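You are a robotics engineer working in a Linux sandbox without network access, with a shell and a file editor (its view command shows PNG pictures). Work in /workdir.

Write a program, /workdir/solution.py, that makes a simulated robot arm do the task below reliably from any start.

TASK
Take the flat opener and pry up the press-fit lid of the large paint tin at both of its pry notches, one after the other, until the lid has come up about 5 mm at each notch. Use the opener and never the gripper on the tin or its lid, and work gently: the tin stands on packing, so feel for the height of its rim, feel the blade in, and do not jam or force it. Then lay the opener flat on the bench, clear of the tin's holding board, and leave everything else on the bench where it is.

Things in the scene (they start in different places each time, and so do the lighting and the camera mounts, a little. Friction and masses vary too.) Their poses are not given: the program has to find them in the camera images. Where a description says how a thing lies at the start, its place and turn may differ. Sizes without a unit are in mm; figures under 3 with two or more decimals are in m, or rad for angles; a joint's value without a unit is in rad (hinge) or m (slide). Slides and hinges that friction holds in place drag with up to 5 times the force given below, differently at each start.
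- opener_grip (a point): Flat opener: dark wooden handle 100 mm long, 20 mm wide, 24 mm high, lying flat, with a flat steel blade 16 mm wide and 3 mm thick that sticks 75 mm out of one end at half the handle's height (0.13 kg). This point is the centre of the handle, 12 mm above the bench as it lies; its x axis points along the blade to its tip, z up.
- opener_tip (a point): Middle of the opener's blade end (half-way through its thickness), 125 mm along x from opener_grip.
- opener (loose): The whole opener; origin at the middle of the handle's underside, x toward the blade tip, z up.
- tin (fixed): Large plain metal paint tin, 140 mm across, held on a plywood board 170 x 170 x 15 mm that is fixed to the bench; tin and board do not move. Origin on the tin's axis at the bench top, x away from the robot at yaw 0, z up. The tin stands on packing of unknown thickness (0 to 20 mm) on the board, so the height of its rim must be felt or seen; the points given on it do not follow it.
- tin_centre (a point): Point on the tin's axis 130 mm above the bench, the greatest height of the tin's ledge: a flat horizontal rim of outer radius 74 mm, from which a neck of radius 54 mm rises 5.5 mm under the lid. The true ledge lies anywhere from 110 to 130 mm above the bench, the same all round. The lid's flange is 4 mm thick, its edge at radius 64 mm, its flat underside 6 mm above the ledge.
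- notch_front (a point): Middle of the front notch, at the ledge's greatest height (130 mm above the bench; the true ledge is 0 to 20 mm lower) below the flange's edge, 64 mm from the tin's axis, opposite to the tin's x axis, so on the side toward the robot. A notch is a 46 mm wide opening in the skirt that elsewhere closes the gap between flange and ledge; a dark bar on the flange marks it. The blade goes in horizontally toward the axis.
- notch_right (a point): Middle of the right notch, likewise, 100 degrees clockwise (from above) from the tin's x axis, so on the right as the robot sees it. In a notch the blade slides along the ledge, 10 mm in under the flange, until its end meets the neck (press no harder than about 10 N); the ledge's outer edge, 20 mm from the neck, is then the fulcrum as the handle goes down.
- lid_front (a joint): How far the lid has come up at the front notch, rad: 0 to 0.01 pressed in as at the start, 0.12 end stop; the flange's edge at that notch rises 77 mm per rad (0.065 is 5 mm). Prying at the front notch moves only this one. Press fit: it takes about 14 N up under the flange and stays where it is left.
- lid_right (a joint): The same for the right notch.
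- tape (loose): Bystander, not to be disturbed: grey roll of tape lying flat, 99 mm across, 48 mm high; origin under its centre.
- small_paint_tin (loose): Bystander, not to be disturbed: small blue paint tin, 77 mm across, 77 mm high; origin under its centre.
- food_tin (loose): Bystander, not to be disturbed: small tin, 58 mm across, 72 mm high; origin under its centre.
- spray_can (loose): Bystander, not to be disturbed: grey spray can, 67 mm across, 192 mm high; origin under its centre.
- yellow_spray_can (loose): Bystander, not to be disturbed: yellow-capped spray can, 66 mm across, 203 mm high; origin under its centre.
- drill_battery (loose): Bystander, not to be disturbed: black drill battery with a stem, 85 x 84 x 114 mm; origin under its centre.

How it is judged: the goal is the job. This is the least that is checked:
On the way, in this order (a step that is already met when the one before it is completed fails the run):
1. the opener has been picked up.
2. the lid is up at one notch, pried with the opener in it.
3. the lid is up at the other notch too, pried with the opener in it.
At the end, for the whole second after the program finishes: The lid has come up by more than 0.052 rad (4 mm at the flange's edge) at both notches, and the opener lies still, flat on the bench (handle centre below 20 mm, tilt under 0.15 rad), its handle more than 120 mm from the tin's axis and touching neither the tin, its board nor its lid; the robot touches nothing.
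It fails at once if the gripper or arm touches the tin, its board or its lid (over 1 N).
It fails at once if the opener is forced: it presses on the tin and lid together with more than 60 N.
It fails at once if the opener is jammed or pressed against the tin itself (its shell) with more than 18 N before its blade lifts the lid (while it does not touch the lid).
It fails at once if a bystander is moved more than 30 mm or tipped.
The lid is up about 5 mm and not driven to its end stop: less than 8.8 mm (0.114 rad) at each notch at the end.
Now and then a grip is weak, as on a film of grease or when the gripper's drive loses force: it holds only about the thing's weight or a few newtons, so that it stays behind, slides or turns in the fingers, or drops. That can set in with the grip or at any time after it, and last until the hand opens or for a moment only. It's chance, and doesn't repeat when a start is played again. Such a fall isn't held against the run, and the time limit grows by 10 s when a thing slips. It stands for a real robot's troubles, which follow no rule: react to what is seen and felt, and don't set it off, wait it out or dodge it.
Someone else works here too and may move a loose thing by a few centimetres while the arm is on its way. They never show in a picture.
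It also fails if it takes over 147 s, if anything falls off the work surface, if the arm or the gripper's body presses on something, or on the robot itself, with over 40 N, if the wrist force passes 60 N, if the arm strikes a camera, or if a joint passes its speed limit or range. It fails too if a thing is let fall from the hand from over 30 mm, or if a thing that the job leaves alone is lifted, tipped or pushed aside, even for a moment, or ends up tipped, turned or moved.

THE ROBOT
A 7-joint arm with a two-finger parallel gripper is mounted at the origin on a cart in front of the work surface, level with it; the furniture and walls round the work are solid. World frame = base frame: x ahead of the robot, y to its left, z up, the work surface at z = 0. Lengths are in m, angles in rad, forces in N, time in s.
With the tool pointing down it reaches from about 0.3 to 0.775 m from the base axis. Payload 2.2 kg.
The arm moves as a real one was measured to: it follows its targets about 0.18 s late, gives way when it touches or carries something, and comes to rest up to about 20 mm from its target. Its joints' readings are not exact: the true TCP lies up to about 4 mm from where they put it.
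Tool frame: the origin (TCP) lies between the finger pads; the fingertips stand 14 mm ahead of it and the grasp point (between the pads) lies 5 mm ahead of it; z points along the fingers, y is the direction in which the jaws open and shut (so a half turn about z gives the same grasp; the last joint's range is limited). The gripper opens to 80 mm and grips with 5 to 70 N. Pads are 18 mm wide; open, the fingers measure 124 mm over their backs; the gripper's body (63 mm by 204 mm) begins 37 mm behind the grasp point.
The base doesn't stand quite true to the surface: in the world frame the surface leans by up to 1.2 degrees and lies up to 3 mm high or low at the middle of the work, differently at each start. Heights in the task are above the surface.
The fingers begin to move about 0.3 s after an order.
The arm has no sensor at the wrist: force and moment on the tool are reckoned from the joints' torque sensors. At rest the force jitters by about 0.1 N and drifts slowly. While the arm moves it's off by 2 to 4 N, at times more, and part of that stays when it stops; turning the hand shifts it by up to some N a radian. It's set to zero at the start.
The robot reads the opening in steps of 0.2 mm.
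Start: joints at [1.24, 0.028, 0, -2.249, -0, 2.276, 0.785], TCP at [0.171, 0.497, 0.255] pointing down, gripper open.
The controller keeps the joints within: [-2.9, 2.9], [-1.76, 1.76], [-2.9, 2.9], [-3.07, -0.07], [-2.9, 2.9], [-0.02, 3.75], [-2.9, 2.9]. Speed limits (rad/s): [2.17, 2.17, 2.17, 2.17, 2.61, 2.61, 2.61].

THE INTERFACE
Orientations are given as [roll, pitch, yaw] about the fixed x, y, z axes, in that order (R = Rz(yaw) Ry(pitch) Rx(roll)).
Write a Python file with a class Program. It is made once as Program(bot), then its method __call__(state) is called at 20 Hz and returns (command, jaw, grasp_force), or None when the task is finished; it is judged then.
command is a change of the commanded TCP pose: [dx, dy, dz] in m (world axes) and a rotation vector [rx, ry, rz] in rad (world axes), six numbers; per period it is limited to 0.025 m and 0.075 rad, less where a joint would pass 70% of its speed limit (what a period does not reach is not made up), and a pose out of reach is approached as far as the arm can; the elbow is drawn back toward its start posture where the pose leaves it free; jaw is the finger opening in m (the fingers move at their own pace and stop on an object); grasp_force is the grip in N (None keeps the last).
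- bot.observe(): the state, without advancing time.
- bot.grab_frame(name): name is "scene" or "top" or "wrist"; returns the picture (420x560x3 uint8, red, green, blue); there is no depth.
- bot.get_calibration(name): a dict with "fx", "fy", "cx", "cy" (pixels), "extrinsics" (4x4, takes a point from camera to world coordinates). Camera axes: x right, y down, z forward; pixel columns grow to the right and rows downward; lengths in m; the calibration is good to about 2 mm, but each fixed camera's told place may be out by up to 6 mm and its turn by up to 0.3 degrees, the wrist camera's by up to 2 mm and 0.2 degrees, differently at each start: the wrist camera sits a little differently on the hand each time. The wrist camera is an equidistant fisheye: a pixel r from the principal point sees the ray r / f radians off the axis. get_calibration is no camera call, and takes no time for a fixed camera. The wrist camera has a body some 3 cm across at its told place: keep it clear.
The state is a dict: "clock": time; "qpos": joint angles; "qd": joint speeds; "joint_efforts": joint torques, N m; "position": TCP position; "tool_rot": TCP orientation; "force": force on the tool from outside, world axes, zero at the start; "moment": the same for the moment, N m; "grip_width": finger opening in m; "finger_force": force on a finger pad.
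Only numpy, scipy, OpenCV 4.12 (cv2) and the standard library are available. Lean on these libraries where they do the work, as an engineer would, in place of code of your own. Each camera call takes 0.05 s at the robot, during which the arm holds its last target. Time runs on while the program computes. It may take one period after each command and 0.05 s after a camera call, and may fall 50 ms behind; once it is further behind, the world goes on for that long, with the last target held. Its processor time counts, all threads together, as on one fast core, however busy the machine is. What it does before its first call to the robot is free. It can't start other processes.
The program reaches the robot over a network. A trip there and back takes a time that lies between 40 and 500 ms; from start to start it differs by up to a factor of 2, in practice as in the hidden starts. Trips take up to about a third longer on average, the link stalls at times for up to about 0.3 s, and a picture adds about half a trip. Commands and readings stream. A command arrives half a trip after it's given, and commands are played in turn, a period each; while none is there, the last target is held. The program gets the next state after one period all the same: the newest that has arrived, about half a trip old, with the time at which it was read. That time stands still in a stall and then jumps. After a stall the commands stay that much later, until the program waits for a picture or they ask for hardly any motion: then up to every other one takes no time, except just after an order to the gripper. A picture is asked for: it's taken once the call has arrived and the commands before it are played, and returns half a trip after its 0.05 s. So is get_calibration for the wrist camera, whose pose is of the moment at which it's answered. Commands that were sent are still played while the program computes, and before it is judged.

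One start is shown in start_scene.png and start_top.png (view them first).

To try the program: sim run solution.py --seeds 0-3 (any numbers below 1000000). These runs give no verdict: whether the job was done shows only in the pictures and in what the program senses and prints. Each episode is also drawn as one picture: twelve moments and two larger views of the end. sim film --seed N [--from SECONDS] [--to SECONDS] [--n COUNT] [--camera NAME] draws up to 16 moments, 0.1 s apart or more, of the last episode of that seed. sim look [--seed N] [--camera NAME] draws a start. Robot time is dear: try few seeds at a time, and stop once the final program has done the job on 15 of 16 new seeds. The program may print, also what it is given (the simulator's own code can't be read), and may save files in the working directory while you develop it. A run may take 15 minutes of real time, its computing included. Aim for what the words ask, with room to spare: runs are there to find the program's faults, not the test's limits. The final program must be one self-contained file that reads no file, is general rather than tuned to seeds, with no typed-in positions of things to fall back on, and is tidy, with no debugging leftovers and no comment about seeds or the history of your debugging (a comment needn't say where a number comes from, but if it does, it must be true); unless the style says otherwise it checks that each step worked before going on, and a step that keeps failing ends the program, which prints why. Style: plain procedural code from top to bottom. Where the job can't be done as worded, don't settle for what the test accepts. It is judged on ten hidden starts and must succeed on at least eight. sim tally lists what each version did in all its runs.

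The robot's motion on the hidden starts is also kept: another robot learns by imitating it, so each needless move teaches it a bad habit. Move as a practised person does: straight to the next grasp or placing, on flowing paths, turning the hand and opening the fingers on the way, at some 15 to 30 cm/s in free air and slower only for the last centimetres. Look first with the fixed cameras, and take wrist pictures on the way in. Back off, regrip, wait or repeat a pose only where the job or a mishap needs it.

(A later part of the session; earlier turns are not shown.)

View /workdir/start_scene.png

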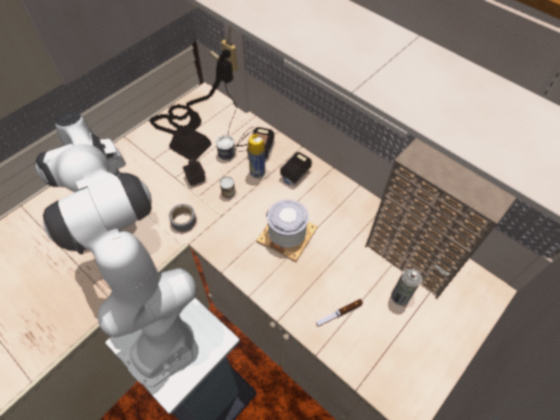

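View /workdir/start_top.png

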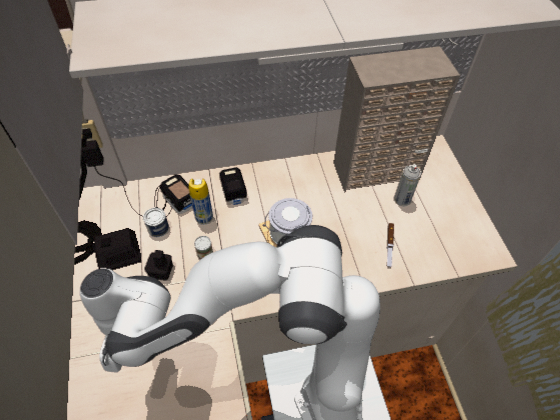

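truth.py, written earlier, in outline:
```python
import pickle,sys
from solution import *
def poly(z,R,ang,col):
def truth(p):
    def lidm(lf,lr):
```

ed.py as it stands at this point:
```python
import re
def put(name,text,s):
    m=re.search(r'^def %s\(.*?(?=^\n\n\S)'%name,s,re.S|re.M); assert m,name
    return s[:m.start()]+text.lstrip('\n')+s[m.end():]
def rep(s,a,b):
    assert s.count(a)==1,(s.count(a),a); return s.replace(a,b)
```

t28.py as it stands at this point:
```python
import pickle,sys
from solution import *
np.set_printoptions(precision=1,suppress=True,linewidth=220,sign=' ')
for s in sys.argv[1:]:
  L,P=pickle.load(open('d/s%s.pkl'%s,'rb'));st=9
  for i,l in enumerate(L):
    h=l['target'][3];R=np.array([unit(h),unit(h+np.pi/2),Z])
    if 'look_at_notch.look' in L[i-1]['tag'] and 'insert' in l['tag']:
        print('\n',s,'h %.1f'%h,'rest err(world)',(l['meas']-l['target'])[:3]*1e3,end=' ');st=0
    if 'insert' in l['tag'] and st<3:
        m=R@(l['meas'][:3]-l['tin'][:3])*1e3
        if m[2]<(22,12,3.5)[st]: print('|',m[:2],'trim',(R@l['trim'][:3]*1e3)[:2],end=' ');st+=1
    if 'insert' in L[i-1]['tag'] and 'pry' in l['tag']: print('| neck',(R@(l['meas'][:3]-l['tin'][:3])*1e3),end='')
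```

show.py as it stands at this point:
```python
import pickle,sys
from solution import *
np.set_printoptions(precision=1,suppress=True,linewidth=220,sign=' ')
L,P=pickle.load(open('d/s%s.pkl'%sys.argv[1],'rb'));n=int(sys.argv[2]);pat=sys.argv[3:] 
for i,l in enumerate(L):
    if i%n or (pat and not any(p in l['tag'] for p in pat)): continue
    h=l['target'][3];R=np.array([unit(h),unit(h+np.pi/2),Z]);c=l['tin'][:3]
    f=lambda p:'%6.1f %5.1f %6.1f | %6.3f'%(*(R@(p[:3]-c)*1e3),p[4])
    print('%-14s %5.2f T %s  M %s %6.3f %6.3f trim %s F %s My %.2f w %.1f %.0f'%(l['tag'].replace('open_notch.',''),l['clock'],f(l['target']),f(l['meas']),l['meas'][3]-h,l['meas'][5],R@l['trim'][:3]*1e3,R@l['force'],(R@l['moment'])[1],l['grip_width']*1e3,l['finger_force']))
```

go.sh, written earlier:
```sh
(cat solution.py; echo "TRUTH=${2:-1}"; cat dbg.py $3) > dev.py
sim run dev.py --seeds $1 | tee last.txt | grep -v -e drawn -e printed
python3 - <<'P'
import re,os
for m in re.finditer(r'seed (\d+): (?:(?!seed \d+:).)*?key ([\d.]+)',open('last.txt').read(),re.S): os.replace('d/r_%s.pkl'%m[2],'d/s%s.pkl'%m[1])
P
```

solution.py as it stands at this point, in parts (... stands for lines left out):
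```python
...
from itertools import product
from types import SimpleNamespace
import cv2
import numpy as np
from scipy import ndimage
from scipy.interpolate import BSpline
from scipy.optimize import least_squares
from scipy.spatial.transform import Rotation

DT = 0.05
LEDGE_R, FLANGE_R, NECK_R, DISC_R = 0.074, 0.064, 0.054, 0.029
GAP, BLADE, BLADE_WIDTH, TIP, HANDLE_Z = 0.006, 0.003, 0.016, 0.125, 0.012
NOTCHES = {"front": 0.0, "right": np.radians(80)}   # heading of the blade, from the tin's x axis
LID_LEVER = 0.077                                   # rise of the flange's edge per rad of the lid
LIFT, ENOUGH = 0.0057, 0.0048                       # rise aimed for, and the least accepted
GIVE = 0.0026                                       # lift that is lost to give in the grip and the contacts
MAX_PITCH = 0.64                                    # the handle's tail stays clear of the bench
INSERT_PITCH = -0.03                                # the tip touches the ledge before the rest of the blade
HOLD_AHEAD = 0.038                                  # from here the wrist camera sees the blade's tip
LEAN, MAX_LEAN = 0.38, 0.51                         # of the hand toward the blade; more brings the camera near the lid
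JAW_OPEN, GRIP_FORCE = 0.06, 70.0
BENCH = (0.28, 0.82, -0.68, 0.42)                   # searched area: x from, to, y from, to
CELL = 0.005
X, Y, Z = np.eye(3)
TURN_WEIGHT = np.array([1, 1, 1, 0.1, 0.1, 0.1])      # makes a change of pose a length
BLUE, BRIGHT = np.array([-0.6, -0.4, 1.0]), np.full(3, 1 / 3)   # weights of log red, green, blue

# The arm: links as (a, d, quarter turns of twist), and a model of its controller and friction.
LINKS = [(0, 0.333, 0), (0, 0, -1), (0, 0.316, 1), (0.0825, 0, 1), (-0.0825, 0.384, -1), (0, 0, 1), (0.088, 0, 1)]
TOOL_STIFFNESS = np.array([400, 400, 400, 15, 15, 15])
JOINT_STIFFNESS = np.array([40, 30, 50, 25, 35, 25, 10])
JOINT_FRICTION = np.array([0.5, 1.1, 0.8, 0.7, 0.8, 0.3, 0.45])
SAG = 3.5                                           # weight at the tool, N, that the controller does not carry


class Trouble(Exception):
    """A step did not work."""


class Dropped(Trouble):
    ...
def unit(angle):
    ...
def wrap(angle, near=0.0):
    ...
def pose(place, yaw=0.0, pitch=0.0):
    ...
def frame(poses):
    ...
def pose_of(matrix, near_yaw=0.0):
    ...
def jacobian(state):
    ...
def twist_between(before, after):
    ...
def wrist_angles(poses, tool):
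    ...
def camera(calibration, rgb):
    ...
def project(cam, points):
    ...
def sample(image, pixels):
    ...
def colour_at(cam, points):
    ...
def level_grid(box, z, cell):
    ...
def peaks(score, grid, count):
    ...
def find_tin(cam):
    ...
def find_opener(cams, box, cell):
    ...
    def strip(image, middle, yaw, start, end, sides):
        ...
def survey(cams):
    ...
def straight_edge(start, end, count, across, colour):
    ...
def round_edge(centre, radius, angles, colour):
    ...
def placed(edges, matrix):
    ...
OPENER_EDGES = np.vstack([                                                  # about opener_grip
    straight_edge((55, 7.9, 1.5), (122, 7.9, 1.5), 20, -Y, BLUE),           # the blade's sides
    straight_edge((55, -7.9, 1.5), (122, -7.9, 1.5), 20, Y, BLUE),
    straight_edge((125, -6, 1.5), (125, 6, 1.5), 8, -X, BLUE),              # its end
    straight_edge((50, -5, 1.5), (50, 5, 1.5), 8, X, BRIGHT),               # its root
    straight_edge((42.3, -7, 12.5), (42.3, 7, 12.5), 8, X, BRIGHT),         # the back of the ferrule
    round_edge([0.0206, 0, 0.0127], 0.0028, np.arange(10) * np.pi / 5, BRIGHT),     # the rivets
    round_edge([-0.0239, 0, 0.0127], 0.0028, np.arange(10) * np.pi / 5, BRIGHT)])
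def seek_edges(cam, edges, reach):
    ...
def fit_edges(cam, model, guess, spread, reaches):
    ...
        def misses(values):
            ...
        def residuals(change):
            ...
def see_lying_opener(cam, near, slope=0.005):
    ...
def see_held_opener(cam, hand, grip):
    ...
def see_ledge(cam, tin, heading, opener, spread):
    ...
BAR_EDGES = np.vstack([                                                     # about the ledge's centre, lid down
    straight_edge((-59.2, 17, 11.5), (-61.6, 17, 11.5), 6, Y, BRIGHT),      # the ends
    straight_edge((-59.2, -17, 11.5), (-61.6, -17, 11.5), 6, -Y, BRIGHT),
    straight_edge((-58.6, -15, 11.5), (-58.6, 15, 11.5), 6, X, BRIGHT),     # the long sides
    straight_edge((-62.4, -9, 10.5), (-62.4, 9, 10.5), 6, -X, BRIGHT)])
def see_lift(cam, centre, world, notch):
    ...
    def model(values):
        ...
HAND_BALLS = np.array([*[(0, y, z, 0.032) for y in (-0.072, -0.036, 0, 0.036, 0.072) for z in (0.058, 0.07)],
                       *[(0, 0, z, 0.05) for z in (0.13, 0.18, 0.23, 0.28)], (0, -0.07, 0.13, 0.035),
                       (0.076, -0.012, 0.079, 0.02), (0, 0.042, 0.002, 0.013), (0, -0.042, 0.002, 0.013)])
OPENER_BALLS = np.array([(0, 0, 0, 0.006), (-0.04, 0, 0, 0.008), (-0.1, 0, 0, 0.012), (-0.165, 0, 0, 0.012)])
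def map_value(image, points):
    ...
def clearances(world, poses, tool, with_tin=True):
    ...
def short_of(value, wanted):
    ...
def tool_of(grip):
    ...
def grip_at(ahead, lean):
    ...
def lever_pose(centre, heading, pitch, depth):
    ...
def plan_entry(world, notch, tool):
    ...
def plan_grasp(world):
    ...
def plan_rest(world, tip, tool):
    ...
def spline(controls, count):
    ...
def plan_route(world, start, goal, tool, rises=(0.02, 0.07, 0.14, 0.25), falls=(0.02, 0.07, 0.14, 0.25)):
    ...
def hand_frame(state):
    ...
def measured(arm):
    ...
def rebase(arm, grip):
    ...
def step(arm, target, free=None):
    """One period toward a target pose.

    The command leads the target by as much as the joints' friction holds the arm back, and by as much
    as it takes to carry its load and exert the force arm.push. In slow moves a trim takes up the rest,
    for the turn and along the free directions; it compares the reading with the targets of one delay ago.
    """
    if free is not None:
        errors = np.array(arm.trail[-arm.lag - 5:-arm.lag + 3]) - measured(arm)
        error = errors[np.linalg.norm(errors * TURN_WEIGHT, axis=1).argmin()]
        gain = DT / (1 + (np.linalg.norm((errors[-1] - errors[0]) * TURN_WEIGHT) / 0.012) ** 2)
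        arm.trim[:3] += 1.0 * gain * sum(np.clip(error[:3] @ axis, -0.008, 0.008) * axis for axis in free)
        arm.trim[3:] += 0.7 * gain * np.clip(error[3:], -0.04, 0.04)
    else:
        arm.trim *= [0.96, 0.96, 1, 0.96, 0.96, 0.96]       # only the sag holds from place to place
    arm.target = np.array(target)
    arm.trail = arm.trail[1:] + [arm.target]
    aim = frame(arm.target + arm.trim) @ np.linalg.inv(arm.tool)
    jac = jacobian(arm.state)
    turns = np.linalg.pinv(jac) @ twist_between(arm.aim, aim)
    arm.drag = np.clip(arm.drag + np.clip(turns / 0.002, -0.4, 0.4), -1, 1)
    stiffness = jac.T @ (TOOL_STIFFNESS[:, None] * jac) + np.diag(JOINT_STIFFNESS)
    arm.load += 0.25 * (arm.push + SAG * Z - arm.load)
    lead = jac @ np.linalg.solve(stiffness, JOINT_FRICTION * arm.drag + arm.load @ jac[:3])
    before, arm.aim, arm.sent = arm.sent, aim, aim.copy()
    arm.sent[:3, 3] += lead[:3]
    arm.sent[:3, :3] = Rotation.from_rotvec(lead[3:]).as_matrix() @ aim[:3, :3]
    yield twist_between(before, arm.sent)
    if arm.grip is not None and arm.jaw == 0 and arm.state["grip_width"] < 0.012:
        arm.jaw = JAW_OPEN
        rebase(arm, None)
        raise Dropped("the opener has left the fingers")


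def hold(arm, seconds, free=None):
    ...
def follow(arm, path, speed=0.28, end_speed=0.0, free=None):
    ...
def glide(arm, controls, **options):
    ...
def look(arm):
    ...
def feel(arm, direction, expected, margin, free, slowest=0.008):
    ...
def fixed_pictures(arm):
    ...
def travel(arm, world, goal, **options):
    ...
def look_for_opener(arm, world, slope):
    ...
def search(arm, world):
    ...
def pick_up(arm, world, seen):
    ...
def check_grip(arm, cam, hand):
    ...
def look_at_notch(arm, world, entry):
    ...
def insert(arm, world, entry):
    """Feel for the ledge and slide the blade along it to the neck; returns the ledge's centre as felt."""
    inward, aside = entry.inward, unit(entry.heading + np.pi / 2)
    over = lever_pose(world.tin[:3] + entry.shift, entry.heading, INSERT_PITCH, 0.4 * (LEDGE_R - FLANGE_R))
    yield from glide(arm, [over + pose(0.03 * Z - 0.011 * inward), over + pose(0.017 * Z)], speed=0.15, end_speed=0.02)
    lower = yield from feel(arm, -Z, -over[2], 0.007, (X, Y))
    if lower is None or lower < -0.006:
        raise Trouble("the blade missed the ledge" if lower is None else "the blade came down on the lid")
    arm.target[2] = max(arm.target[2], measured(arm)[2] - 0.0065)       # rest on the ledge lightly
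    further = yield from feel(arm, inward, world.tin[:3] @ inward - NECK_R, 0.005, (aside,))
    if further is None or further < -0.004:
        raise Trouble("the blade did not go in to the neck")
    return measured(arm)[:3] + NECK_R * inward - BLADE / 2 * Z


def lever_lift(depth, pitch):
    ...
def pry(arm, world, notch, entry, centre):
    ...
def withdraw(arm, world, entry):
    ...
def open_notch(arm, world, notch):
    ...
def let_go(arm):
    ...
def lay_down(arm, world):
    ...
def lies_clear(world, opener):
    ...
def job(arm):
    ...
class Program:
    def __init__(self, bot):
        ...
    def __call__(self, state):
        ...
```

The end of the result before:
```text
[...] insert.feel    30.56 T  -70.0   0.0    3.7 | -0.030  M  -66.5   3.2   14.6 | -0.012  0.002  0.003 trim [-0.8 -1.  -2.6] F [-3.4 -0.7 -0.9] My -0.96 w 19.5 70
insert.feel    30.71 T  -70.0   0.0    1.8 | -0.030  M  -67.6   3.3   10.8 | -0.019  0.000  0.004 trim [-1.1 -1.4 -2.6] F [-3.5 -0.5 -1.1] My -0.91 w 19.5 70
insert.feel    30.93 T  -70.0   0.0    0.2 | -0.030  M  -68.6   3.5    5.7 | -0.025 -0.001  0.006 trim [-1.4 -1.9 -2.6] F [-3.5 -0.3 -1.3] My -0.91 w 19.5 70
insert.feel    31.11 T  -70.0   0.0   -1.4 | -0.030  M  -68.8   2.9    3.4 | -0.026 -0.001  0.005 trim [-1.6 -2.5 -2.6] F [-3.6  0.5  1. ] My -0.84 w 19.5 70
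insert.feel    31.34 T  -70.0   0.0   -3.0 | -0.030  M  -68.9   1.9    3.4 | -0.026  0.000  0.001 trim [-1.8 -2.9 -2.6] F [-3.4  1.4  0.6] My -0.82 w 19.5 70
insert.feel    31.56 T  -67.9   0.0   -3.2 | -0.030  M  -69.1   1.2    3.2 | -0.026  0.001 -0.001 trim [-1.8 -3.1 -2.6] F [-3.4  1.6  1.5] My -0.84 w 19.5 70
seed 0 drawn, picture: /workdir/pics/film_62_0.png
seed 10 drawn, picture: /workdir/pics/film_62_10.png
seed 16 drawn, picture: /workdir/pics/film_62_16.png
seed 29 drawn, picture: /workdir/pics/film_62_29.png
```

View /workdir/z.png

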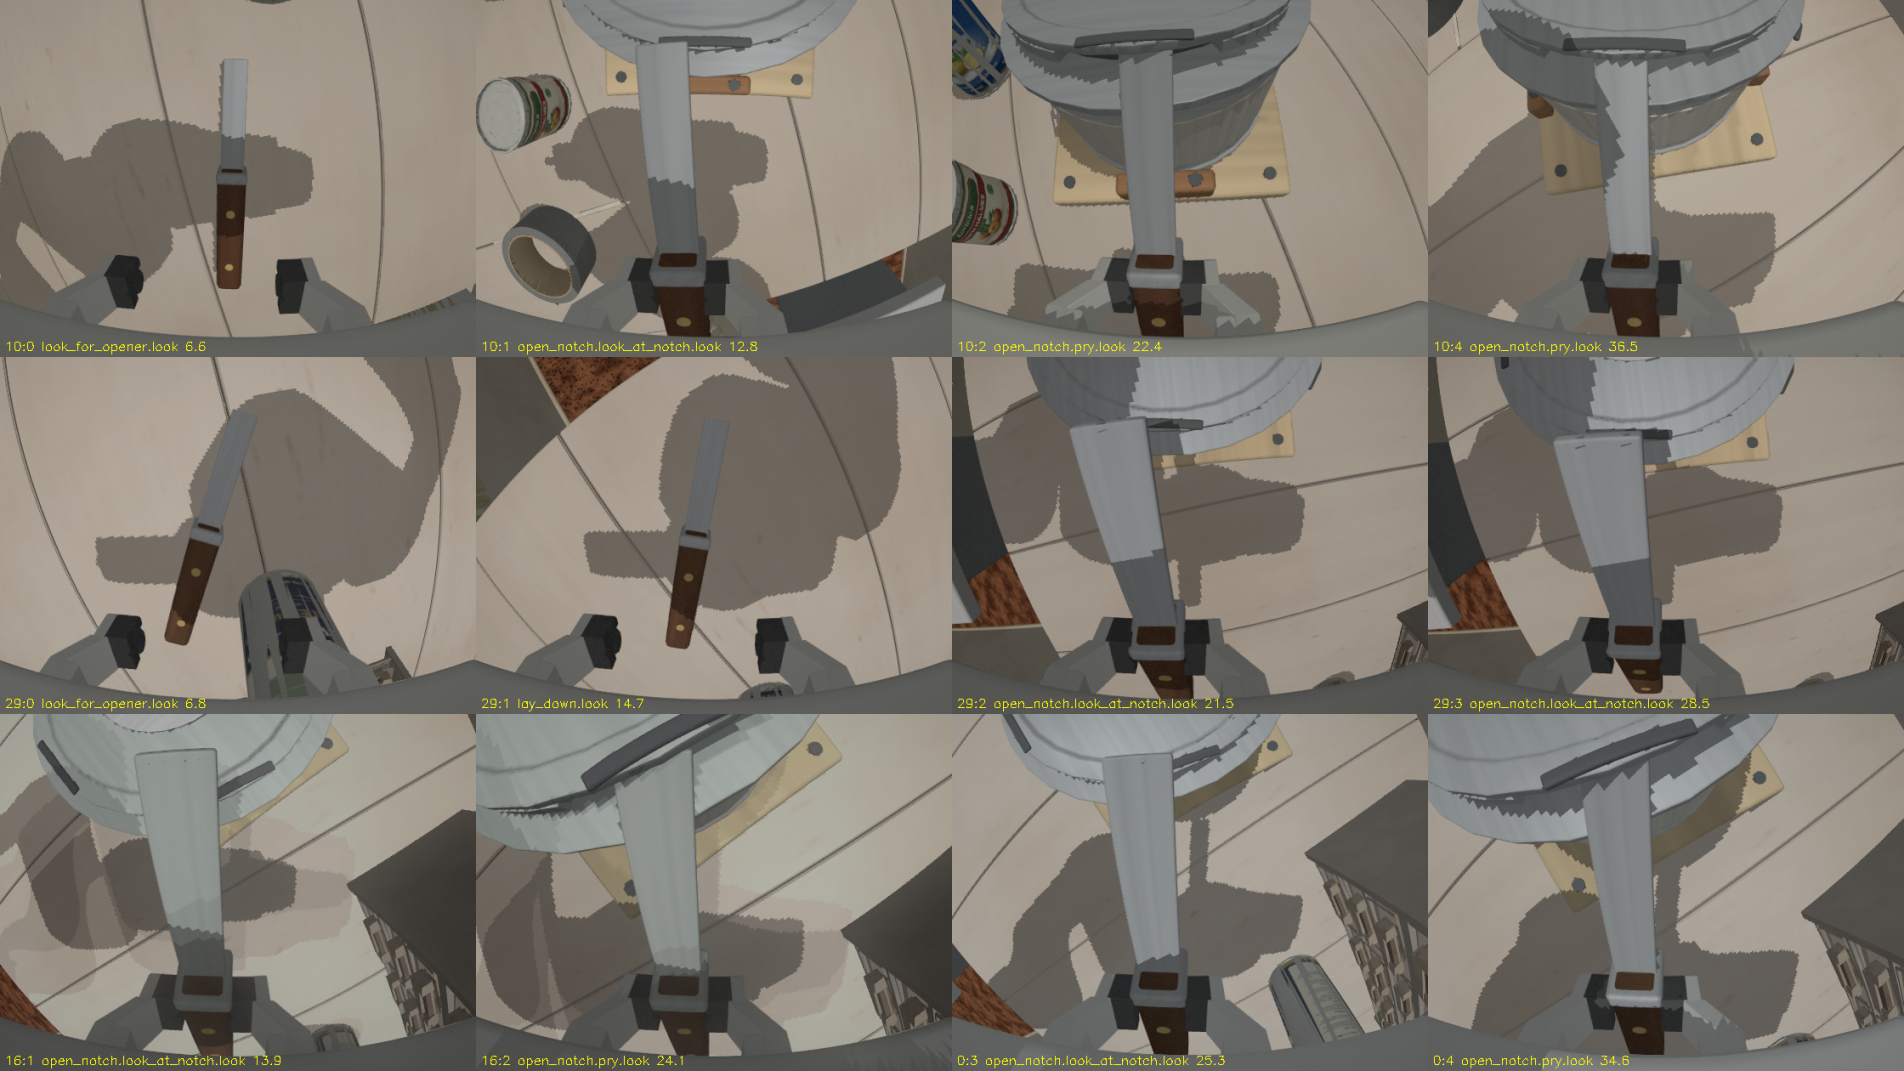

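```bash
cd /workdir && cat > t31.py <<'E'
import pickle,sys
from solution import *
from truth import truth
rows=[]
for s in sys.argv[1:]:
  L,P=pickle.load(open('d/s%s.pkl'%s,'rb'));lifts=dict.fromkeys(NOTCHES,0.);res={}
  if P[-1]['tag']!='after': continue
  T=dict(zip(NOTCHES,truth(P[-1])[0]+.2))
  for i,p in enumerate(P):
    if not('pry' in p['tag']): continue
    cam=camera(p['cal'],p['im']);tip=pose_of(p['hand']@tool_of(p['grip']));h=tip[3]
    n=min(NOTCHES,key=lambda n:abs(p['tin'][3]+NOTCHES[n]+(-.2 if n=='right' else 0)-h))
    g=see_held_opener(cam,p['hand'],p['grip']);w=SimpleNamespace(tin=p['tin'],lifts=lifts)
    if g is None: continue
    c,ok=see_ledge(cam,p['tin'],h,p['hand']@frame(g),[.003,.003,.0005]);l=see_lift(cam,c,w,n);lifts[n]=l or .0055
    side=max(abs((tip[:3]-c)@unit(h+np.pi/2))-.008,0)
    d=(tip[:3]-c+np.sqrt(LEDGE_R**2-side**2)*unit(h))@frame(tip)[:3,0];th=tip[4]+g[4]-p['grip'][4]
    res[n]=(p['grip'][4],d*1e3,th,lever_lift(d,th)*1e3-T[n],(l or np.nan)*1e3-T[n],T[n])
  for n,r in res.items(): print(s,n,'lean %.2f depth %.1f th %.2f felt err %.1f seen err %.1f true %.1f'%r);rows.append(r)
R=np.array(rows)
for k in (R[:,0]>.25,R[:,0]<=.25): print(k.sum(),np.nanmean(R[k,3:5],0),np.nanstd(R[k,3:5],0))
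E
python3 t31.py 0 3 6 9 10 12 16 26 28 29 103 106
```

```text
0 front lean 0.31 depth 20.9 th 0.54 felt err -0.6 seen err -0.5 true 6.0
0 right lean 0.31 depth 21.0 th 0.60 felt err 0.0 seen err -1.4 true 6.3
3 right lean 0.39 depth 18.7 th 0.61 felt err -0.7 seen err nan true 5.6
3 front lean 0.39 depth 18.8 th 0.56 felt err -0.2 seen err -0.0 true 4.5
6 right lean 0.41 depth 19.2 th 0.61 felt err -0.8 seen err nan true 6.1
6 front lean 0.40 depth 20.3 th 0.51 felt err -0.7 seen err 0.2 true 5.2
9 front lean 0.39 depth 22.1 th 0.54 felt err -0.1 seen err -0.4 true 6.2
9 right lean 0.39 depth 20.2 th 0.60 felt err -0.3 seen err -0.7 true 6.1
10 front lean 0.06 depth 23.2 th 0.65 felt err 0.7 seen err nan true 8.1
10 right lean 0.07 depth 19.7 th 0.60 felt err -1.0 seen err -1.5 true 6.4
12 right lean 0.38 depth 19.6 th 0.61 felt err 0.2 seen err nan true 5.4
12 front lean 0.38 depth 20.6 th 0.54 felt err -0.1 seen err -0.3 true 5.2
16 right lean 0.38 depth 22.1 th 0.53 felt err -0.2 seen err nan true 6.2
16 front lean 0.38 depth 21.6 th 0.52 felt err 0.2 seen err -0.1 true 5.4
26 right lean 0.42 depth 20.1 th 0.65 felt err -0.4 seen err 0.4 true 6.9
26 front lean 0.41 depth 21.4 th 0.54 felt err 0.7 seen err -0.2 true 5.0
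28 right lean 0.06 depth 18.8 th 0.58 felt err -0.5 seen err -0.5 true 5.1
28 front lean 0.06 depth 19.8 th 0.66 felt err -0.9 seen err -1.9 true 7.2
29 right lean 0.48 depth 22.4 th 0.55 felt err 0.7 seen err 0.3 true 5.9
29 front lean 0.49 depth 19.9 th 0.64 felt err -1.1 seen err -1.0 true 7.3
103 right lean 0.12 depth 21.1 th 0.58 felt err 0.8 seen err nan true 5.3
103 front lean 0.12 depth 21.2 th 0.49 felt err 0.6 seen err 1.0 true 4.2
106 right lean 0.05 depth 18.1 th 0.64 felt err -1.6 seen err -2.0 true 6.4
106 front lean 0.39 depth 29.0 th 0.42 felt err 0.5 seen err -0.5 true 7.6
17 [-0.2 -0.3] [0.5 0.5]
7 [-0.3 -1. ] [0.9 1.1]
```

```bash
cd /workdir && cat > e7.py <<'E'
from ed import *
s=open('solution.py').read()
s=put('pry','''
def lever(arm, entry, centre, present, wanted, steepest, hardest):
    """Turn the blade about the ledge's edge until, by its depth and pitch, the lid's lift has gone from present to wanted.

    Once it bears the lid, the sloping blade is squeezed out of the notch: it is pushed in, the more
    if it yields, up to the hardest force.
    """
    fulcrum, full_depth = centre - LEDGE_R * entry.inward, LEDGE_R - NECK_R
    pitch, pitches, rate = arm.target[4], np.linspace(0, steepest, 20), 0.0
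    offset = arm.target - lever_pose(centre, entry.heading, pitch, full_depth)
    extra = max(arm.push @ entry.inward - PUSH, 0)
    while True:
        tip = measured(arm)
        depth = np.clip((tip[:3] - fulcrum) @ frame(tip)[:3, 0], 0.014, 0.03)
        goal = np.interp(wanted, lever_lift(depth, pitches), pitches)
        if pitch > goal - 0.004:
            return
        cramped = entry.room < 0.003 and pitch > 0.25       # a hand that brushes furniture drives the blade in
        rate = min(rate + 0.8 * DT, 0.06 if cramped else 0.26, 0.03 + 1.3 * (goal - pitch))
        pitch += rate * DT
        if tip[4] > 0.2:
            extra = np.clip(extra + 2000 * DT * (full_depth + 0.001 - depth), -4, hardest - PUSH)
        bearing = np.clip((lever_lift(full_depth, pitch) + GIVE - present) / 0.002, 0, 1)
        arm.push = (1 + bearing * max(np.interp(pitch, (0.15, 0.5), (2, PUSH)) + extra - 1, 0)) * entry.inward - 2 * Z
        offset *= 0.75
        yield from step(arm, lever_pose(centre, entry.heading, pitch, full_depth) + offset, ())


def measure_lift(arm, world, notch, entry):
    """The lid's lift from a wrist picture: the mean of what the dark bar and what the blade's pose tell."""
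    cam, hand = yield from look(arm)
    grip = check_grip(arm, cam, hand)
    ledge, _ = see_ledge(cam, world.tin, entry.heading, hand @ frame(grip), [0.003, 0.003, 0.0005])
    by_bar = see_lift(cam, ledge, world, notch)
    tip = measured(arm)
    depth = (tip[:3] - ledge - entry.shift + LEDGE_R * entry.inward) @ frame(tip)[:3, 0]
    by_blade = None if arm.slipped else lever_lift(depth, tip[4] + grip[4] - arm.grip[4])
    print("DBG", notch, np.round((grip - arm.grip)[[0, 2, 4]] * 1e3, 1), np.round((ledge - world.tin[:3]) * 1e3, 1), 'bar', by_bar and round(by_bar * 1e3, 1), 'blade', by_blade and round(by_blade * 1e3, 1), 'depth %.1f pitch %.2f push %.1f lean %.2f' % (depth * 1e3, tip[4], arm.push @ entry.inward, arm.grip[4]))
    readings = [lift for lift in (by_bar, by_blade) if lift is not None]
    return max(np.mean(readings), 0) if readings else world.lifts[notch]


def pry(arm, world, notch, entry, centre):
    """Lever the lid up, look how far it has come, and go on if that is not enough."""
    wanted, steepest = LIFT, FIRST_PITCH
    for hardest in (PUSH + 4, PUSH + 7, PUSH + 7):
        yield from lever(arm, entry, centre, world.lifts[notch], wanted, steepest, hardest)
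        world.lifts[notch] = yield from measure_lift(arm, world, notch, entry)
        if world.lifts[notch] > ENOUGH:
            return
        if arm.slipped:
            raise Trouble("the opener has slipped in the fingers")
        tip, missing = measured(arm), np.clip(LIFT - world.lifts[notch], 0.0012, 0.003)
        depth = (tip[:3] - centre + LEDGE_R * entry.inward) @ frame(tip)[:3, 0]
        wanted = lever_lift(depth, arm.target[4]) + missing
        steepest = min(arm.target[4] + missing / (LEDGE_R - NECK_R), MAX_PITCH)
    raise Trouble("the lid does not come up")
''',s)
s=rep(s,"GIVE = 0.0026 ","GIVE = 0.0024 ")
s=rep(s,"LIFT, ENOUGH = 0.0057, 0.0048 ","LIFT, ENOUGH = 0.0057, 0.0047 ")
s=rep(s,"MAX_PITCH = 0.64                                    # the handle's tail stays clear of the bench\n","FIRST_PITCH, MAX_PITCH = 0.59, 0.65                 # most before the first check; most with the handle clear of the bench\nPUSH = 9.0                                          # inward force that usually holds the steep blade in, N\n")
s=rep(s,"SAG = 3.5                                           # weight at the tool, N, that the controller does not carry","SAG_DOWN, SAG_BACK = 3.5, 1.5                       # forces that make up for its sag, down and toward the base, N")
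s=rep(s,"    arm.load += 0.25 * (arm.push + SAG * Z - arm.load)","    outward = unit(np.arctan2(aim[1, 3], aim[0, 3]))\n    arm.load += 0.25 * (arm.push + SAG_DOWN * Z + SAG_BACK * outward - arm.load)")
s=rep(s,"to carry its load and exert","to make up for its sag and exert")
s=rep(s,"0.007, (X, Y))","0.007, (aside,))")
open('solution.py','w').write(s)
E
python3 e7.py; sh go.sh 10,22,29,31; python3 t28.py 10 22 29 31
```

```text
seed 10: ran (51.11 s, 0.39 s of it while the program computed)
  peaks (forces smoothed over 0.04 s; joint_speed as a share of its limit): {'wrist_N': 17.8, 'joint_speed': 0.7}
    DBG front [-0.7 -1.3 16.9] [-1.8  0.3 -0.1] bar 4.6 blade 5.2 depth 19.1 pitch 0.58 push 13.0 lean 0.07
    DBG right [-3.  -3.2 -0.2] [-1.   2.9  0.7] bar 3.4 blade 4.5 depth 20.6 pitch 0.49 push 7.0 lean 0.08
    DBG right [-1.4 -2.5 19.3] [-1.4  3.8  0.2] bar 5.0 blade 6.0 depth 20.2 pitch 0.57 push 6.7 lean 0.08
    Done. The lid is up by 4.9 mm (front), 5.5 mm (right)
    done at 45.0 lag 10
    key 1.43255953
seed 22: ran (57.49 s, 0.43 s of it while the program computed)
  peaks (forces smoothed over 0.04 s; joint_speed as a share of its limit): {'wrist_N': 9.93, 'joint_speed': 0.64}
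    DBG right [0.4 0.5 0.6] [-1.5  2.1  0.5] bar 5.3 blade 4.6 depth 20.3 pitch 0.50 push 7.6 lean 0.38
    DBG front [ 0.3 -0.2 11. ] [-0.2  3.   0.4] bar 5.6 blade 6.1 depth 21.2 pitch 0.55 push 9.6 lean 0.37
    Done. The lid is up by 5.8 mm (front), 4.9 mm (right)
    done at 50.8 lag 10
    key 1.44270854
seed 29: ran (58.26 s, 0.42 s of it while the program computed)
  peaks (forces smoothed over 0.04 s; joint_speed as a share of its limit): {'wrist_N': 13.73, 'joint_speed': 0.69}
    DBG right [-0.8 -1.2 11.1] [0.  1.8 1.3] bar 6.4 blade 6.7 depth 22.9 pitch 0.52 push 8.3 lean 0.42
    DBG front [ 0.7  0.2 10.4] [-1.3  3.4 -0. ] bar 5.7 blade 6.0 depth 20.4 pitch 0.58 push 12.8 lean 0.42
    Done. The lid is up by 5.8 mm (front), 6.5 mm (right)
    done at 52.0 lag 11
    key 1.47441163
seed 31: ran (50.28 s, 0.35 s of it while the program computed)
  peaks (forces smoothed over 0.04 s; joint_speed as a share of its limit): {'wrist_N': 7.9, 'joint_speed': 0.59}; upsets: ['opener was moved 18 mm at 4.6 s']
    DBG right [ 3.3 -2.8 80.5] [-0.9  1.3 -0.2] bar 5.2 blade 5.2 depth 19.7 pitch 0.49 push 6.4 lean 0.39
    DBG front [-0.7 -0.8  0.4] [-0.1  2.3  0.2] bar 3.3 blade 4.0 depth 19.6 pitch 0.49 push 7.5 lean 0.47
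    DBG front [0.9 1.  0.9] [-0.3  3.4  0.4] bar 5.5 blade 5.6 depth 19.6 pitch 0.60 push 6.1 lean 0.47
    Done. The lid is up by 5.5 mm (front), 5.2 mm (right)
    done at 44.7 lag 10
    key 1.42126844
4 run
10 TRUTH front,right [7.  6.3] [-2.8  3.1 -1.1] [-1.4  1.4] 118
22 TRUTH front,right [6. 5.] [ 0.6  4.6 -3.9] [-1.7  0.6] 120
29 TRUTH front,right [6.2 5.6] [ 4.6 -0.6  3.5] [ 0.4 -0.4] 120
31 TRUTH front,right [5.8 5.3] [-2.4  6.1 -0. ] [-0.1  1.5] 112

 10 h -0.3 rest err(world) [-2.2  3.3 -3.3] | [-68.3  -2. ] trim [-0.  -0.2] | [-70.1  -2.4] trim [-0.   0.3] | [-70.6  -2.2] trim [-0.   1.1] | neck [-54.2   0.9   1.3]
 10 h 1.0 rest err(world) [ 1.7  0.1 -1.4] | [-68.6   1.8] trim [-0.  -0.2] | [-67.3   2.5] trim [-0.  -0.7] | [-67.8   2.6] trim [-0.  -1.6] | neck [-53.1  -2.2   1.4]
 22 h 1.3 rest err(world) [ 1.2  2.6 -2.7] | [-67.4   1.7] trim [-0.1 -0.3] | [-66.6   0.7] trim [-0.1 -0.4] | [-66.3  -0.1] trim [-0.1 -0.9] | neck [-54.5  -2.7   3.1]
 22 h -0.1 rest err(world) [ 1.3  3.5 -1.2] | [-70.1  -0.3] trim [-0.   0.1] | [-69.8  -0.2] trim [-0.   0.1] | [-71.2  -0.1] trim [-0.   0.1] | neck [-53.6   0.9   1.4]
 29 h 1.3 rest err(world) [-2.2  0.6 -3.7] | [-67.    1.4] trim [-0.  -0.5] | [-65.7   1.1] trim [-0.  -0.7] | [-66.8  -1.7] trim [-0.  -0.2] | neck [-51.2  -2.4   4.1]
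 29 h -0.1 rest err(world) [ 0.7  1.9 -1.3] | [-70.   -1.9] trim [-0.1  0.3] | [-70.1  -2.3] trim [-0.1  0.6] | [-70.2  -1.6] trim [-0.1  1. ] | neck [-53.6   1.1   1. ]
 31 h 1.7 rest err(world) [-0.   0.9 -0.7] | [-67.7   4. ] trim [-0.1 -0.4] | [-66.4   3.9] trim [-0.1 -1.2] | [-67.    2.2] trim [-0.1 -2.3] | neck [-52.6  -1.7  -2.5]
 31 h 0.3 rest err(world) [ 0.5  2.4  0.7] | [-69.   3.] trim [-0.1 -0.4] | [-69.5   2.8] trim [-0.1 -1.1] | [-70.2   3. ] trim [-0.1 -2.2] | neck [-55.4  -3.3   0.4]
```

```bash
cd /workdir && python3 - <<'E'
import pickle
from solution import *
np.set_printoptions(precision=1,suppress=True,linewidth=220)
for s in (0,3,6,9,10,12,16,22,26,29,31):
  L,P=pickle.load(open('d/s%s.pkl'%s,'rb'));o=[]
  for p in P:
    if 'look_at_notch' in p['tag']:
      g=see_held_opener(camera(p['cal'],p['im']),p['hand'],p['grip']);o.append('%s lean %.3f'%((np.linalg.inv(frame(g))@[0,0,-.005,1])[:3]*1e3,g[4]))
  print(s,o)
E
python3 show.py 31 3 insert.feel | head -32;  python3 show.py 31 3 pick_up | tail -14
```

```text
0 ['[36.6  1.4  4.9] lean 0.306', '[36.6  1.3  5. ] lean 0.306']
3 ['[29.6  0.5  6.6] lean 0.391', '[29.8  0.5  6.5] lean 0.393']
6 ['[29.6  0.9  7.1] lean 0.407', '[29.7  1.   7. ] lean 0.404']
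9 ['[37.6  1.5  5.3] lean 0.392', '[38.3  1.3  5.7] lean 0.395']
10 ['[38.  -0.7  6.5] lean 0.066', '[37.1 -0.6  5.3] lean 0.076']
12 ['[29.5  0.6  2.9] lean 0.383', '[29.6  0.6  2.9] lean 0.384']
16 ['[34.1  0.2  2.7] lean 0.377', '[34.2  0.1  2.7] lean 0.378']
22 ['[39.7  0.7  6.1] lean 0.381', '[38.7  1.   5.3] lean 0.372']
26 ['[37.6  0.2  4.5] lean 0.424', '[36.5  0.4  3.8] lean 0.413']
29 ['[38.6  1.   3.2] lean 0.419', '[39.9  0.9  3.6] lean 0.424']
31 ['[36.   1.9  5.4] lean 0.390', '[37.5  1.7  7.3] lean 0.470']
insert.feel    13.04 T  -70.0  -0.0   16.9 | -0.030  M  -67.4   4.0   42.9 |  0.118 -0.005  0.005 trim [-0.1  0.1 -1.7] F [ 2.5  1.9 -1.1] My -0.51 w 19.5 70
insert.feel    13.18 T  -70.0  -0.0   12.4 | -0.030  M  -69.6   4.1   35.4 |  0.058 -0.003  0.005 trim [-0.1  0.  -1.7] F [ 2.7  2.4 -0.6] My -0.55 w 19.5 70
insert.feel    13.34 T  -70.0  -0.0    8.6 | -0.030  M  -69.5   4.1   26.8 |  0.006 -0.002  0.003 trim [-0.1 -0.1 -1.7] F [ 1.8  1.6 -1.6] My -0.70 w 19.5 70
insert.feel    13.46 T  -70.0  -0.0    5.6 | -0.030  M  -67.7   4.0   21.5 | -0.014 -0.001  0.003 trim [-0.1 -0.4 -1.7] F [ 0.8  2.  -1. ] My -0.67 w 19.5 70
insert.feel    13.62 T  -70.0  -0.0    3.2 | -0.030  M  -65.5   3.8   16.7 | -0.021 -0.000  0.002 trim [-0.1 -0.7 -1.7] F [ 0.7  1.6 -0.1] My -0.64 w 19.5 70
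insert.feel    13.80 T  -70.0  -0.0    1.4 | -0.030  M  -66.3   3.8   12.7 | -0.021  0.001  0.000 trim [-0.1 -1.1 -1.7] F [ 2.1  2.  -0.2] My -0.61 w 19.5 70
insert.feel    13.94 T  -70.0  -0.0    0.1 | -0.030  M  -66.5   4.1    9.1 | -0.021  0.001  0.000 trim [-0.1 -1.5 -1.7] F [ 2.3  1.8 -1.3] My -0.72 w 19.5 70
insert.feel    14.09 T  -70.0  -0.0   -1.1 | -0.030  M  -66.5   3.7    5.8 | -0.021  0.001  0.001 trim [-0.1 -1.9 -1.7] F [ 2.3  1.9 -2. ] My -0.80 w 19.5 70
insert.feel    14.23 T  -70.0  -0.0   -2.3 | -0.030  M  -67.0   2.2    3.5 | -0.023  0.001  0.001 trim [-0.1 -2.3 -1.7] F [ 3.   2.2 -1.6] My -0.78 w 19.5 70
insert.feel    14.40 T  -70.0  -0.0   -3.5 | -0.030  M  -67.5   0.3    1.3 | -0.025  0.000  0.002 trim [-0.1 -2.4 -1.7] F [ 3.8  2.1 -1.4] My -0.75 w 19.5 70
insert.feel    14.53 T  -70.0  -0.0   -4.7 | -0.030  M  -67.7  -0.4   -0.1 | -0.026  0.000  0.002 trim [-0.1 -2.4 -1.7] F [ 4.2  2.5 -1.3] My -0.76 w 19.5 70
insert.feel    14.63 T  -70.0  -0.0   -5.9 | -0.030  M  -67.7  -0.7   -1.0 | -0.026  0.000  0.002 trim [-0.1 -2.3 -1.7] F [ 4.6  1.7 -1.4] My -0.78 w 19.5 70
insert.feel    14.84 T  -70.0  -0.0   -7.1 | -0.030  M  -67.8  -1.3   -2.5 | -0.027  0.000  0.002 trim [-0.1 -2.1 -1.7] F [ 4.4  1.8 -1.4] My -0.81 w 19.5 70
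insert.feel    14.99 T  -70.0  -0.0   -8.3 | -0.030  M  -67.9  -1.7   -2.8 | -0.027  0.001  0.000 trim [-0.1 -1.9 -1.7] F [ 3.6  2.  -1.6] My -0.91 w 19.5 70
insert.feel    15.14 T  -70.0  -0.0   -9.5 | -0.030  M  -68.0  -1.9   -2.9 | -0.028  0.001 -0.001 trim [-0.1 -1.6 -1.7] F [ 3.5  2.1 -1.3] My -0.92 w 19.5 70
insert.feel    15.28 T  -70.0  -0.0  -10.7 | -0.030  M  -68.1  -2.1   -3.1 | -0.028  0.001 -0.002 trim [-0.1 -1.3 -1.7] F [ 3.6  2.2 -0.4] My -0.90 w 19.5 70
insert.feel    15.42 T  -70.0  -0.0  -11.9 | -0.030  M  -68.1  -2.3   -3.3 | -0.029  0.001 -0.003 trim [-0.1 -1.  -1.7] F [ 3.5  2.4  0. ] My -0.90 w 19.5 70
insert.feel    15.59 T  -69.3  -0.0  -10.0 | -0.030  M  -68.2  -2.6   -3.5 | -0.029  0.002 -0.005 trim [-0.1 -0.7 -1.7] F [ 3.7  2.8  0.7] My -0.92 w 19.5 70
insert.feel    15.74 T  -67.4   0.0  -10.0 | -0.030  M  -68.3  -2.8   -3.6 | -0.029  0.002 -0.007 trim [-0.1 -0.3 -1.7] F [ 3.6  3.   1. ] My -0.97 w 19.5 70
insert.feel    15.88 T  -65.4   0.0  -10.0 | -0.030  M  -68.4  -3.0   -3.8 | -0.030  0.002 -0.008 trim [-0.1  0.1 -1.7] F [ 3.4  3.1  1.2] My -0.98 w 19.5 70
insert.feel    16.02 T  -63.4   0.0  -10.0 | -0.030  M  -68.4  -3.3   -4.0 | -0.030  0.002 -0.010 trim [-0.1  0.6 -1.7] F [ 3.3  3.   1.6] My -1.01 w 19.5 70
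insert.feel    16.18 T  -61.5   0.0  -10.0 | -0.030  M  -68.4  -3.3   -4.0 | -0.030  0.003 -0.010 trim [-0.1  1.1 -1.7] F [ 2.1  3.   1.7] My -0.81 w 19.5 70
insert.feel    16.34 T  -59.6   0.0  -10.0 | -0.030  M  -67.9  -3.6   -3.8 | -0.030  0.003 -0.011 trim [-0.1  1.5 -1.7] F [ 1.5  2.5  0.7] My -0.77 w 19.5 70
insert.feel    16.45 T  -57.8   0.0  -10.0 | -0.030  M  -66.3  -4.1   -3.4 | -0.030  0.003 -0.012 trim [-0.1  2.  -1.7] F [ 0.8  2.7 -0.5] My -0.83 w 19.5 70
insert.feel    16.64 T  -56.4   0.0  -10.0 | -0.030  M  -62.7  -5.0   -3.2 | -0.030  0.005 -0.015 trim [-0.1  2.7 -1.7] F [-0.6  1.7  0.3] My -0.77 w 19.5 70
insert.feel    16.77 T  -55.2   0.0  -10.0 | -0.030  M  -60.9  -5.2   -3.1 | -0.030  0.006 -0.016 trim [-0.1  3.3 -1.7] F [-1.   2.1  0.5] My -0.73 w 19.5 70
insert.feel    16.91 T  -54.0   0.0  -10.0 | -0.030  M  -59.4  -5.0   -3.0 | -0.029  0.006 -0.016 trim [-0.1  4.  -1.7] F [-1.   2.8  0.5] My -0.73 w 19.5 70
insert.feel    17.09 T  -52.8   0.0  -10.0 | -0.030  M  -57.5  -4.6   -2.8 | -0.029  0.006 -0.017 trim [-0.1  4.7 -1.7] F [-0.5  3.1  0.1] My -0.76 w 19.5 70
insert.feel    17.20 T  -51.6   0.0  -10.0 | -0.030  M  -56.5  -4.3   -2.8 | -0.029  0.006 -0.017 trim [-0.1  5.3 -1.7] F [-0.6  3.5  0.1] My -0.77 w 19.5 70
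insert.feel    17.38 T  -50.4   0.0  -10.0 | -0.030  M  -55.3  -3.6   -2.7 | -0.029  0.005 -0.016 trim [-0.1  5.8 -1.7] F [-0.4  3.2  0.4] My -0.74 w 19.5 70
insert.feel    17.54 T  -49.2   0.0  -10.0 | -0.030  M  -54.2  -2.9   -2.6 | -0.029  0.004 -0.014 trim [-0.1  6.3 -1.7] F [-1.2  3.3 -0.1] My -0.78 w 19.5 70
insert.feel    17.70 T  -48.0   0.0  -10.0 | -0.030  M  -53.3  -2.3   -2.6 | -0.029  0.004 -0.013 trim [-0.1  6.6 -1.7] F [-1.2  3.   0.2] My -0.75 w 19.5 70
pick_up.glide   7.06 T -282.7 -52.5  -80.5 | -0.385  M -290.5 -50.5  -14.6 | -0.207  0.012  0.007 trim [-1.2  1.7 -0.3] F [ 0.2 -0.4  1.6] My -0.14 w 59.9 0
pick_up.glide   7.19 T -282.6 -52.5  -89.4 | -0.386  M -287.3 -50.5  -23.9 | -0.260  0.008  0.007 trim [-1.3  1.7 -0.4] F [ 1.2 -0.   0. ] My -0.37 w 59.9 0
pick_up.glide   7.36 T -282.6 -52.5  -93.2 | -0.386  M -283.6 -49.2  -37.5 | -0.317  0.004  0.006 trim [-1.3  1.7 -0.4] F [ 0.  -1.1  2.3] My -0.23 w 59.9 0
pick_up         7.51 T -282.6 -52.5  -93.6 | -0.386  M -279.1 -46.5  -57.0 | -0.356 -0.001  0.004 trim [-1.4  1.7 -0.4] F [ 1.1  0.   0.6] My -0.47 w 59.9 0
pick_up         7.63 T -282.6 -52.5  -93.6 | -0.386  M -278.1 -46.1  -74.5 | -0.371 -0.002  0.005 trim [-1.4  1.6 -0.4] F [ 1.8 -1.  -0.8] My -0.60 w 59.9 0
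pick_up         7.81 T -282.6 -52.5  -93.6 | -0.386  M -280.3 -48.6  -88.8 | -0.380 -0.000  0.007 trim [-1.6  1.4 -0.4] F [ 1.5 -1.8 -0.6] My -0.58 w 59.9 0
pick_up         7.96 T -282.6 -52.5  -93.6 | -0.386  M -282.1 -50.2  -92.2 | -0.379 -0.002  0.007 trim [-1.7  1.1 -0.5] F [ 1.5 -1.2 -1.1] My -0.63 w 59.9 0
pick_up         8.10 T -282.6 -52.5  -93.6 | -0.386  M -282.7 -51.2  -92.2 | -0.377 -0.005  0.005 trim [-1.7  0.8 -0.5] F [ 2.1 -0.8 -1.3] My -0.69 w 59.9 0
pick_up         8.23 T -282.6 -52.5  -93.6 | -0.386  M -282.5 -51.6  -92.3 | -0.377 -0.005  0.004 trim [-1.7  0.7 -0.7] F [ 2.3 -0.3 -1.4] My -0.70 w 59.9 0
pick_up         8.40 T -282.6 -52.5  -93.6 | -0.386  M -282.6 -51.8  -92.6 | -0.377 -0.004  0.004 trim [-1.7  0.5 -0.9] F [ 2.  -0.2 -1.4] My -0.68 w 59.9 0
pick_up         8.55 T -282.6 -52.5  -93.6 | -0.386  M -282.8 -52.0  -92.6 | -0.380 -0.005  0.003 trim [-1.7  0.4 -1. ] F [ 1.9  0.1 -1.3] My -0.67 w 58.3 0
pick_up         8.71 T -282.6 -52.5  -93.6 | -0.386  M -282.7 -52.2  -92.5 | -0.385 -0.004  0.002 trim [-1.7  0.4 -1.1] F [ 1.8  0.4 -1.6] My -0.71 w 44.3 0
pick_up         8.87 T -282.6 -52.5  -93.6 | -0.386  M -282.6 -52.2  -92.5 | -0.389 -0.001  0.001 trim [-1.7  0.4 -1.1] F [ 1.7  0.5 -1.8] My -0.73 w 28.6 0
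pick_up         8.89 T -282.6 -52.5  -93.6 | -0.386  M -282.6 -52.2  -92.5 | -0.390 -0.001  0.002 trim [-1.7  0.4 -1.1] F [ 1.6  0.6 -1.6] My -0.72 w 26.1 0
Exception ignored on flushing sys.stdout:
BrokenPipeError: [Errno 32] Broken pipe
```

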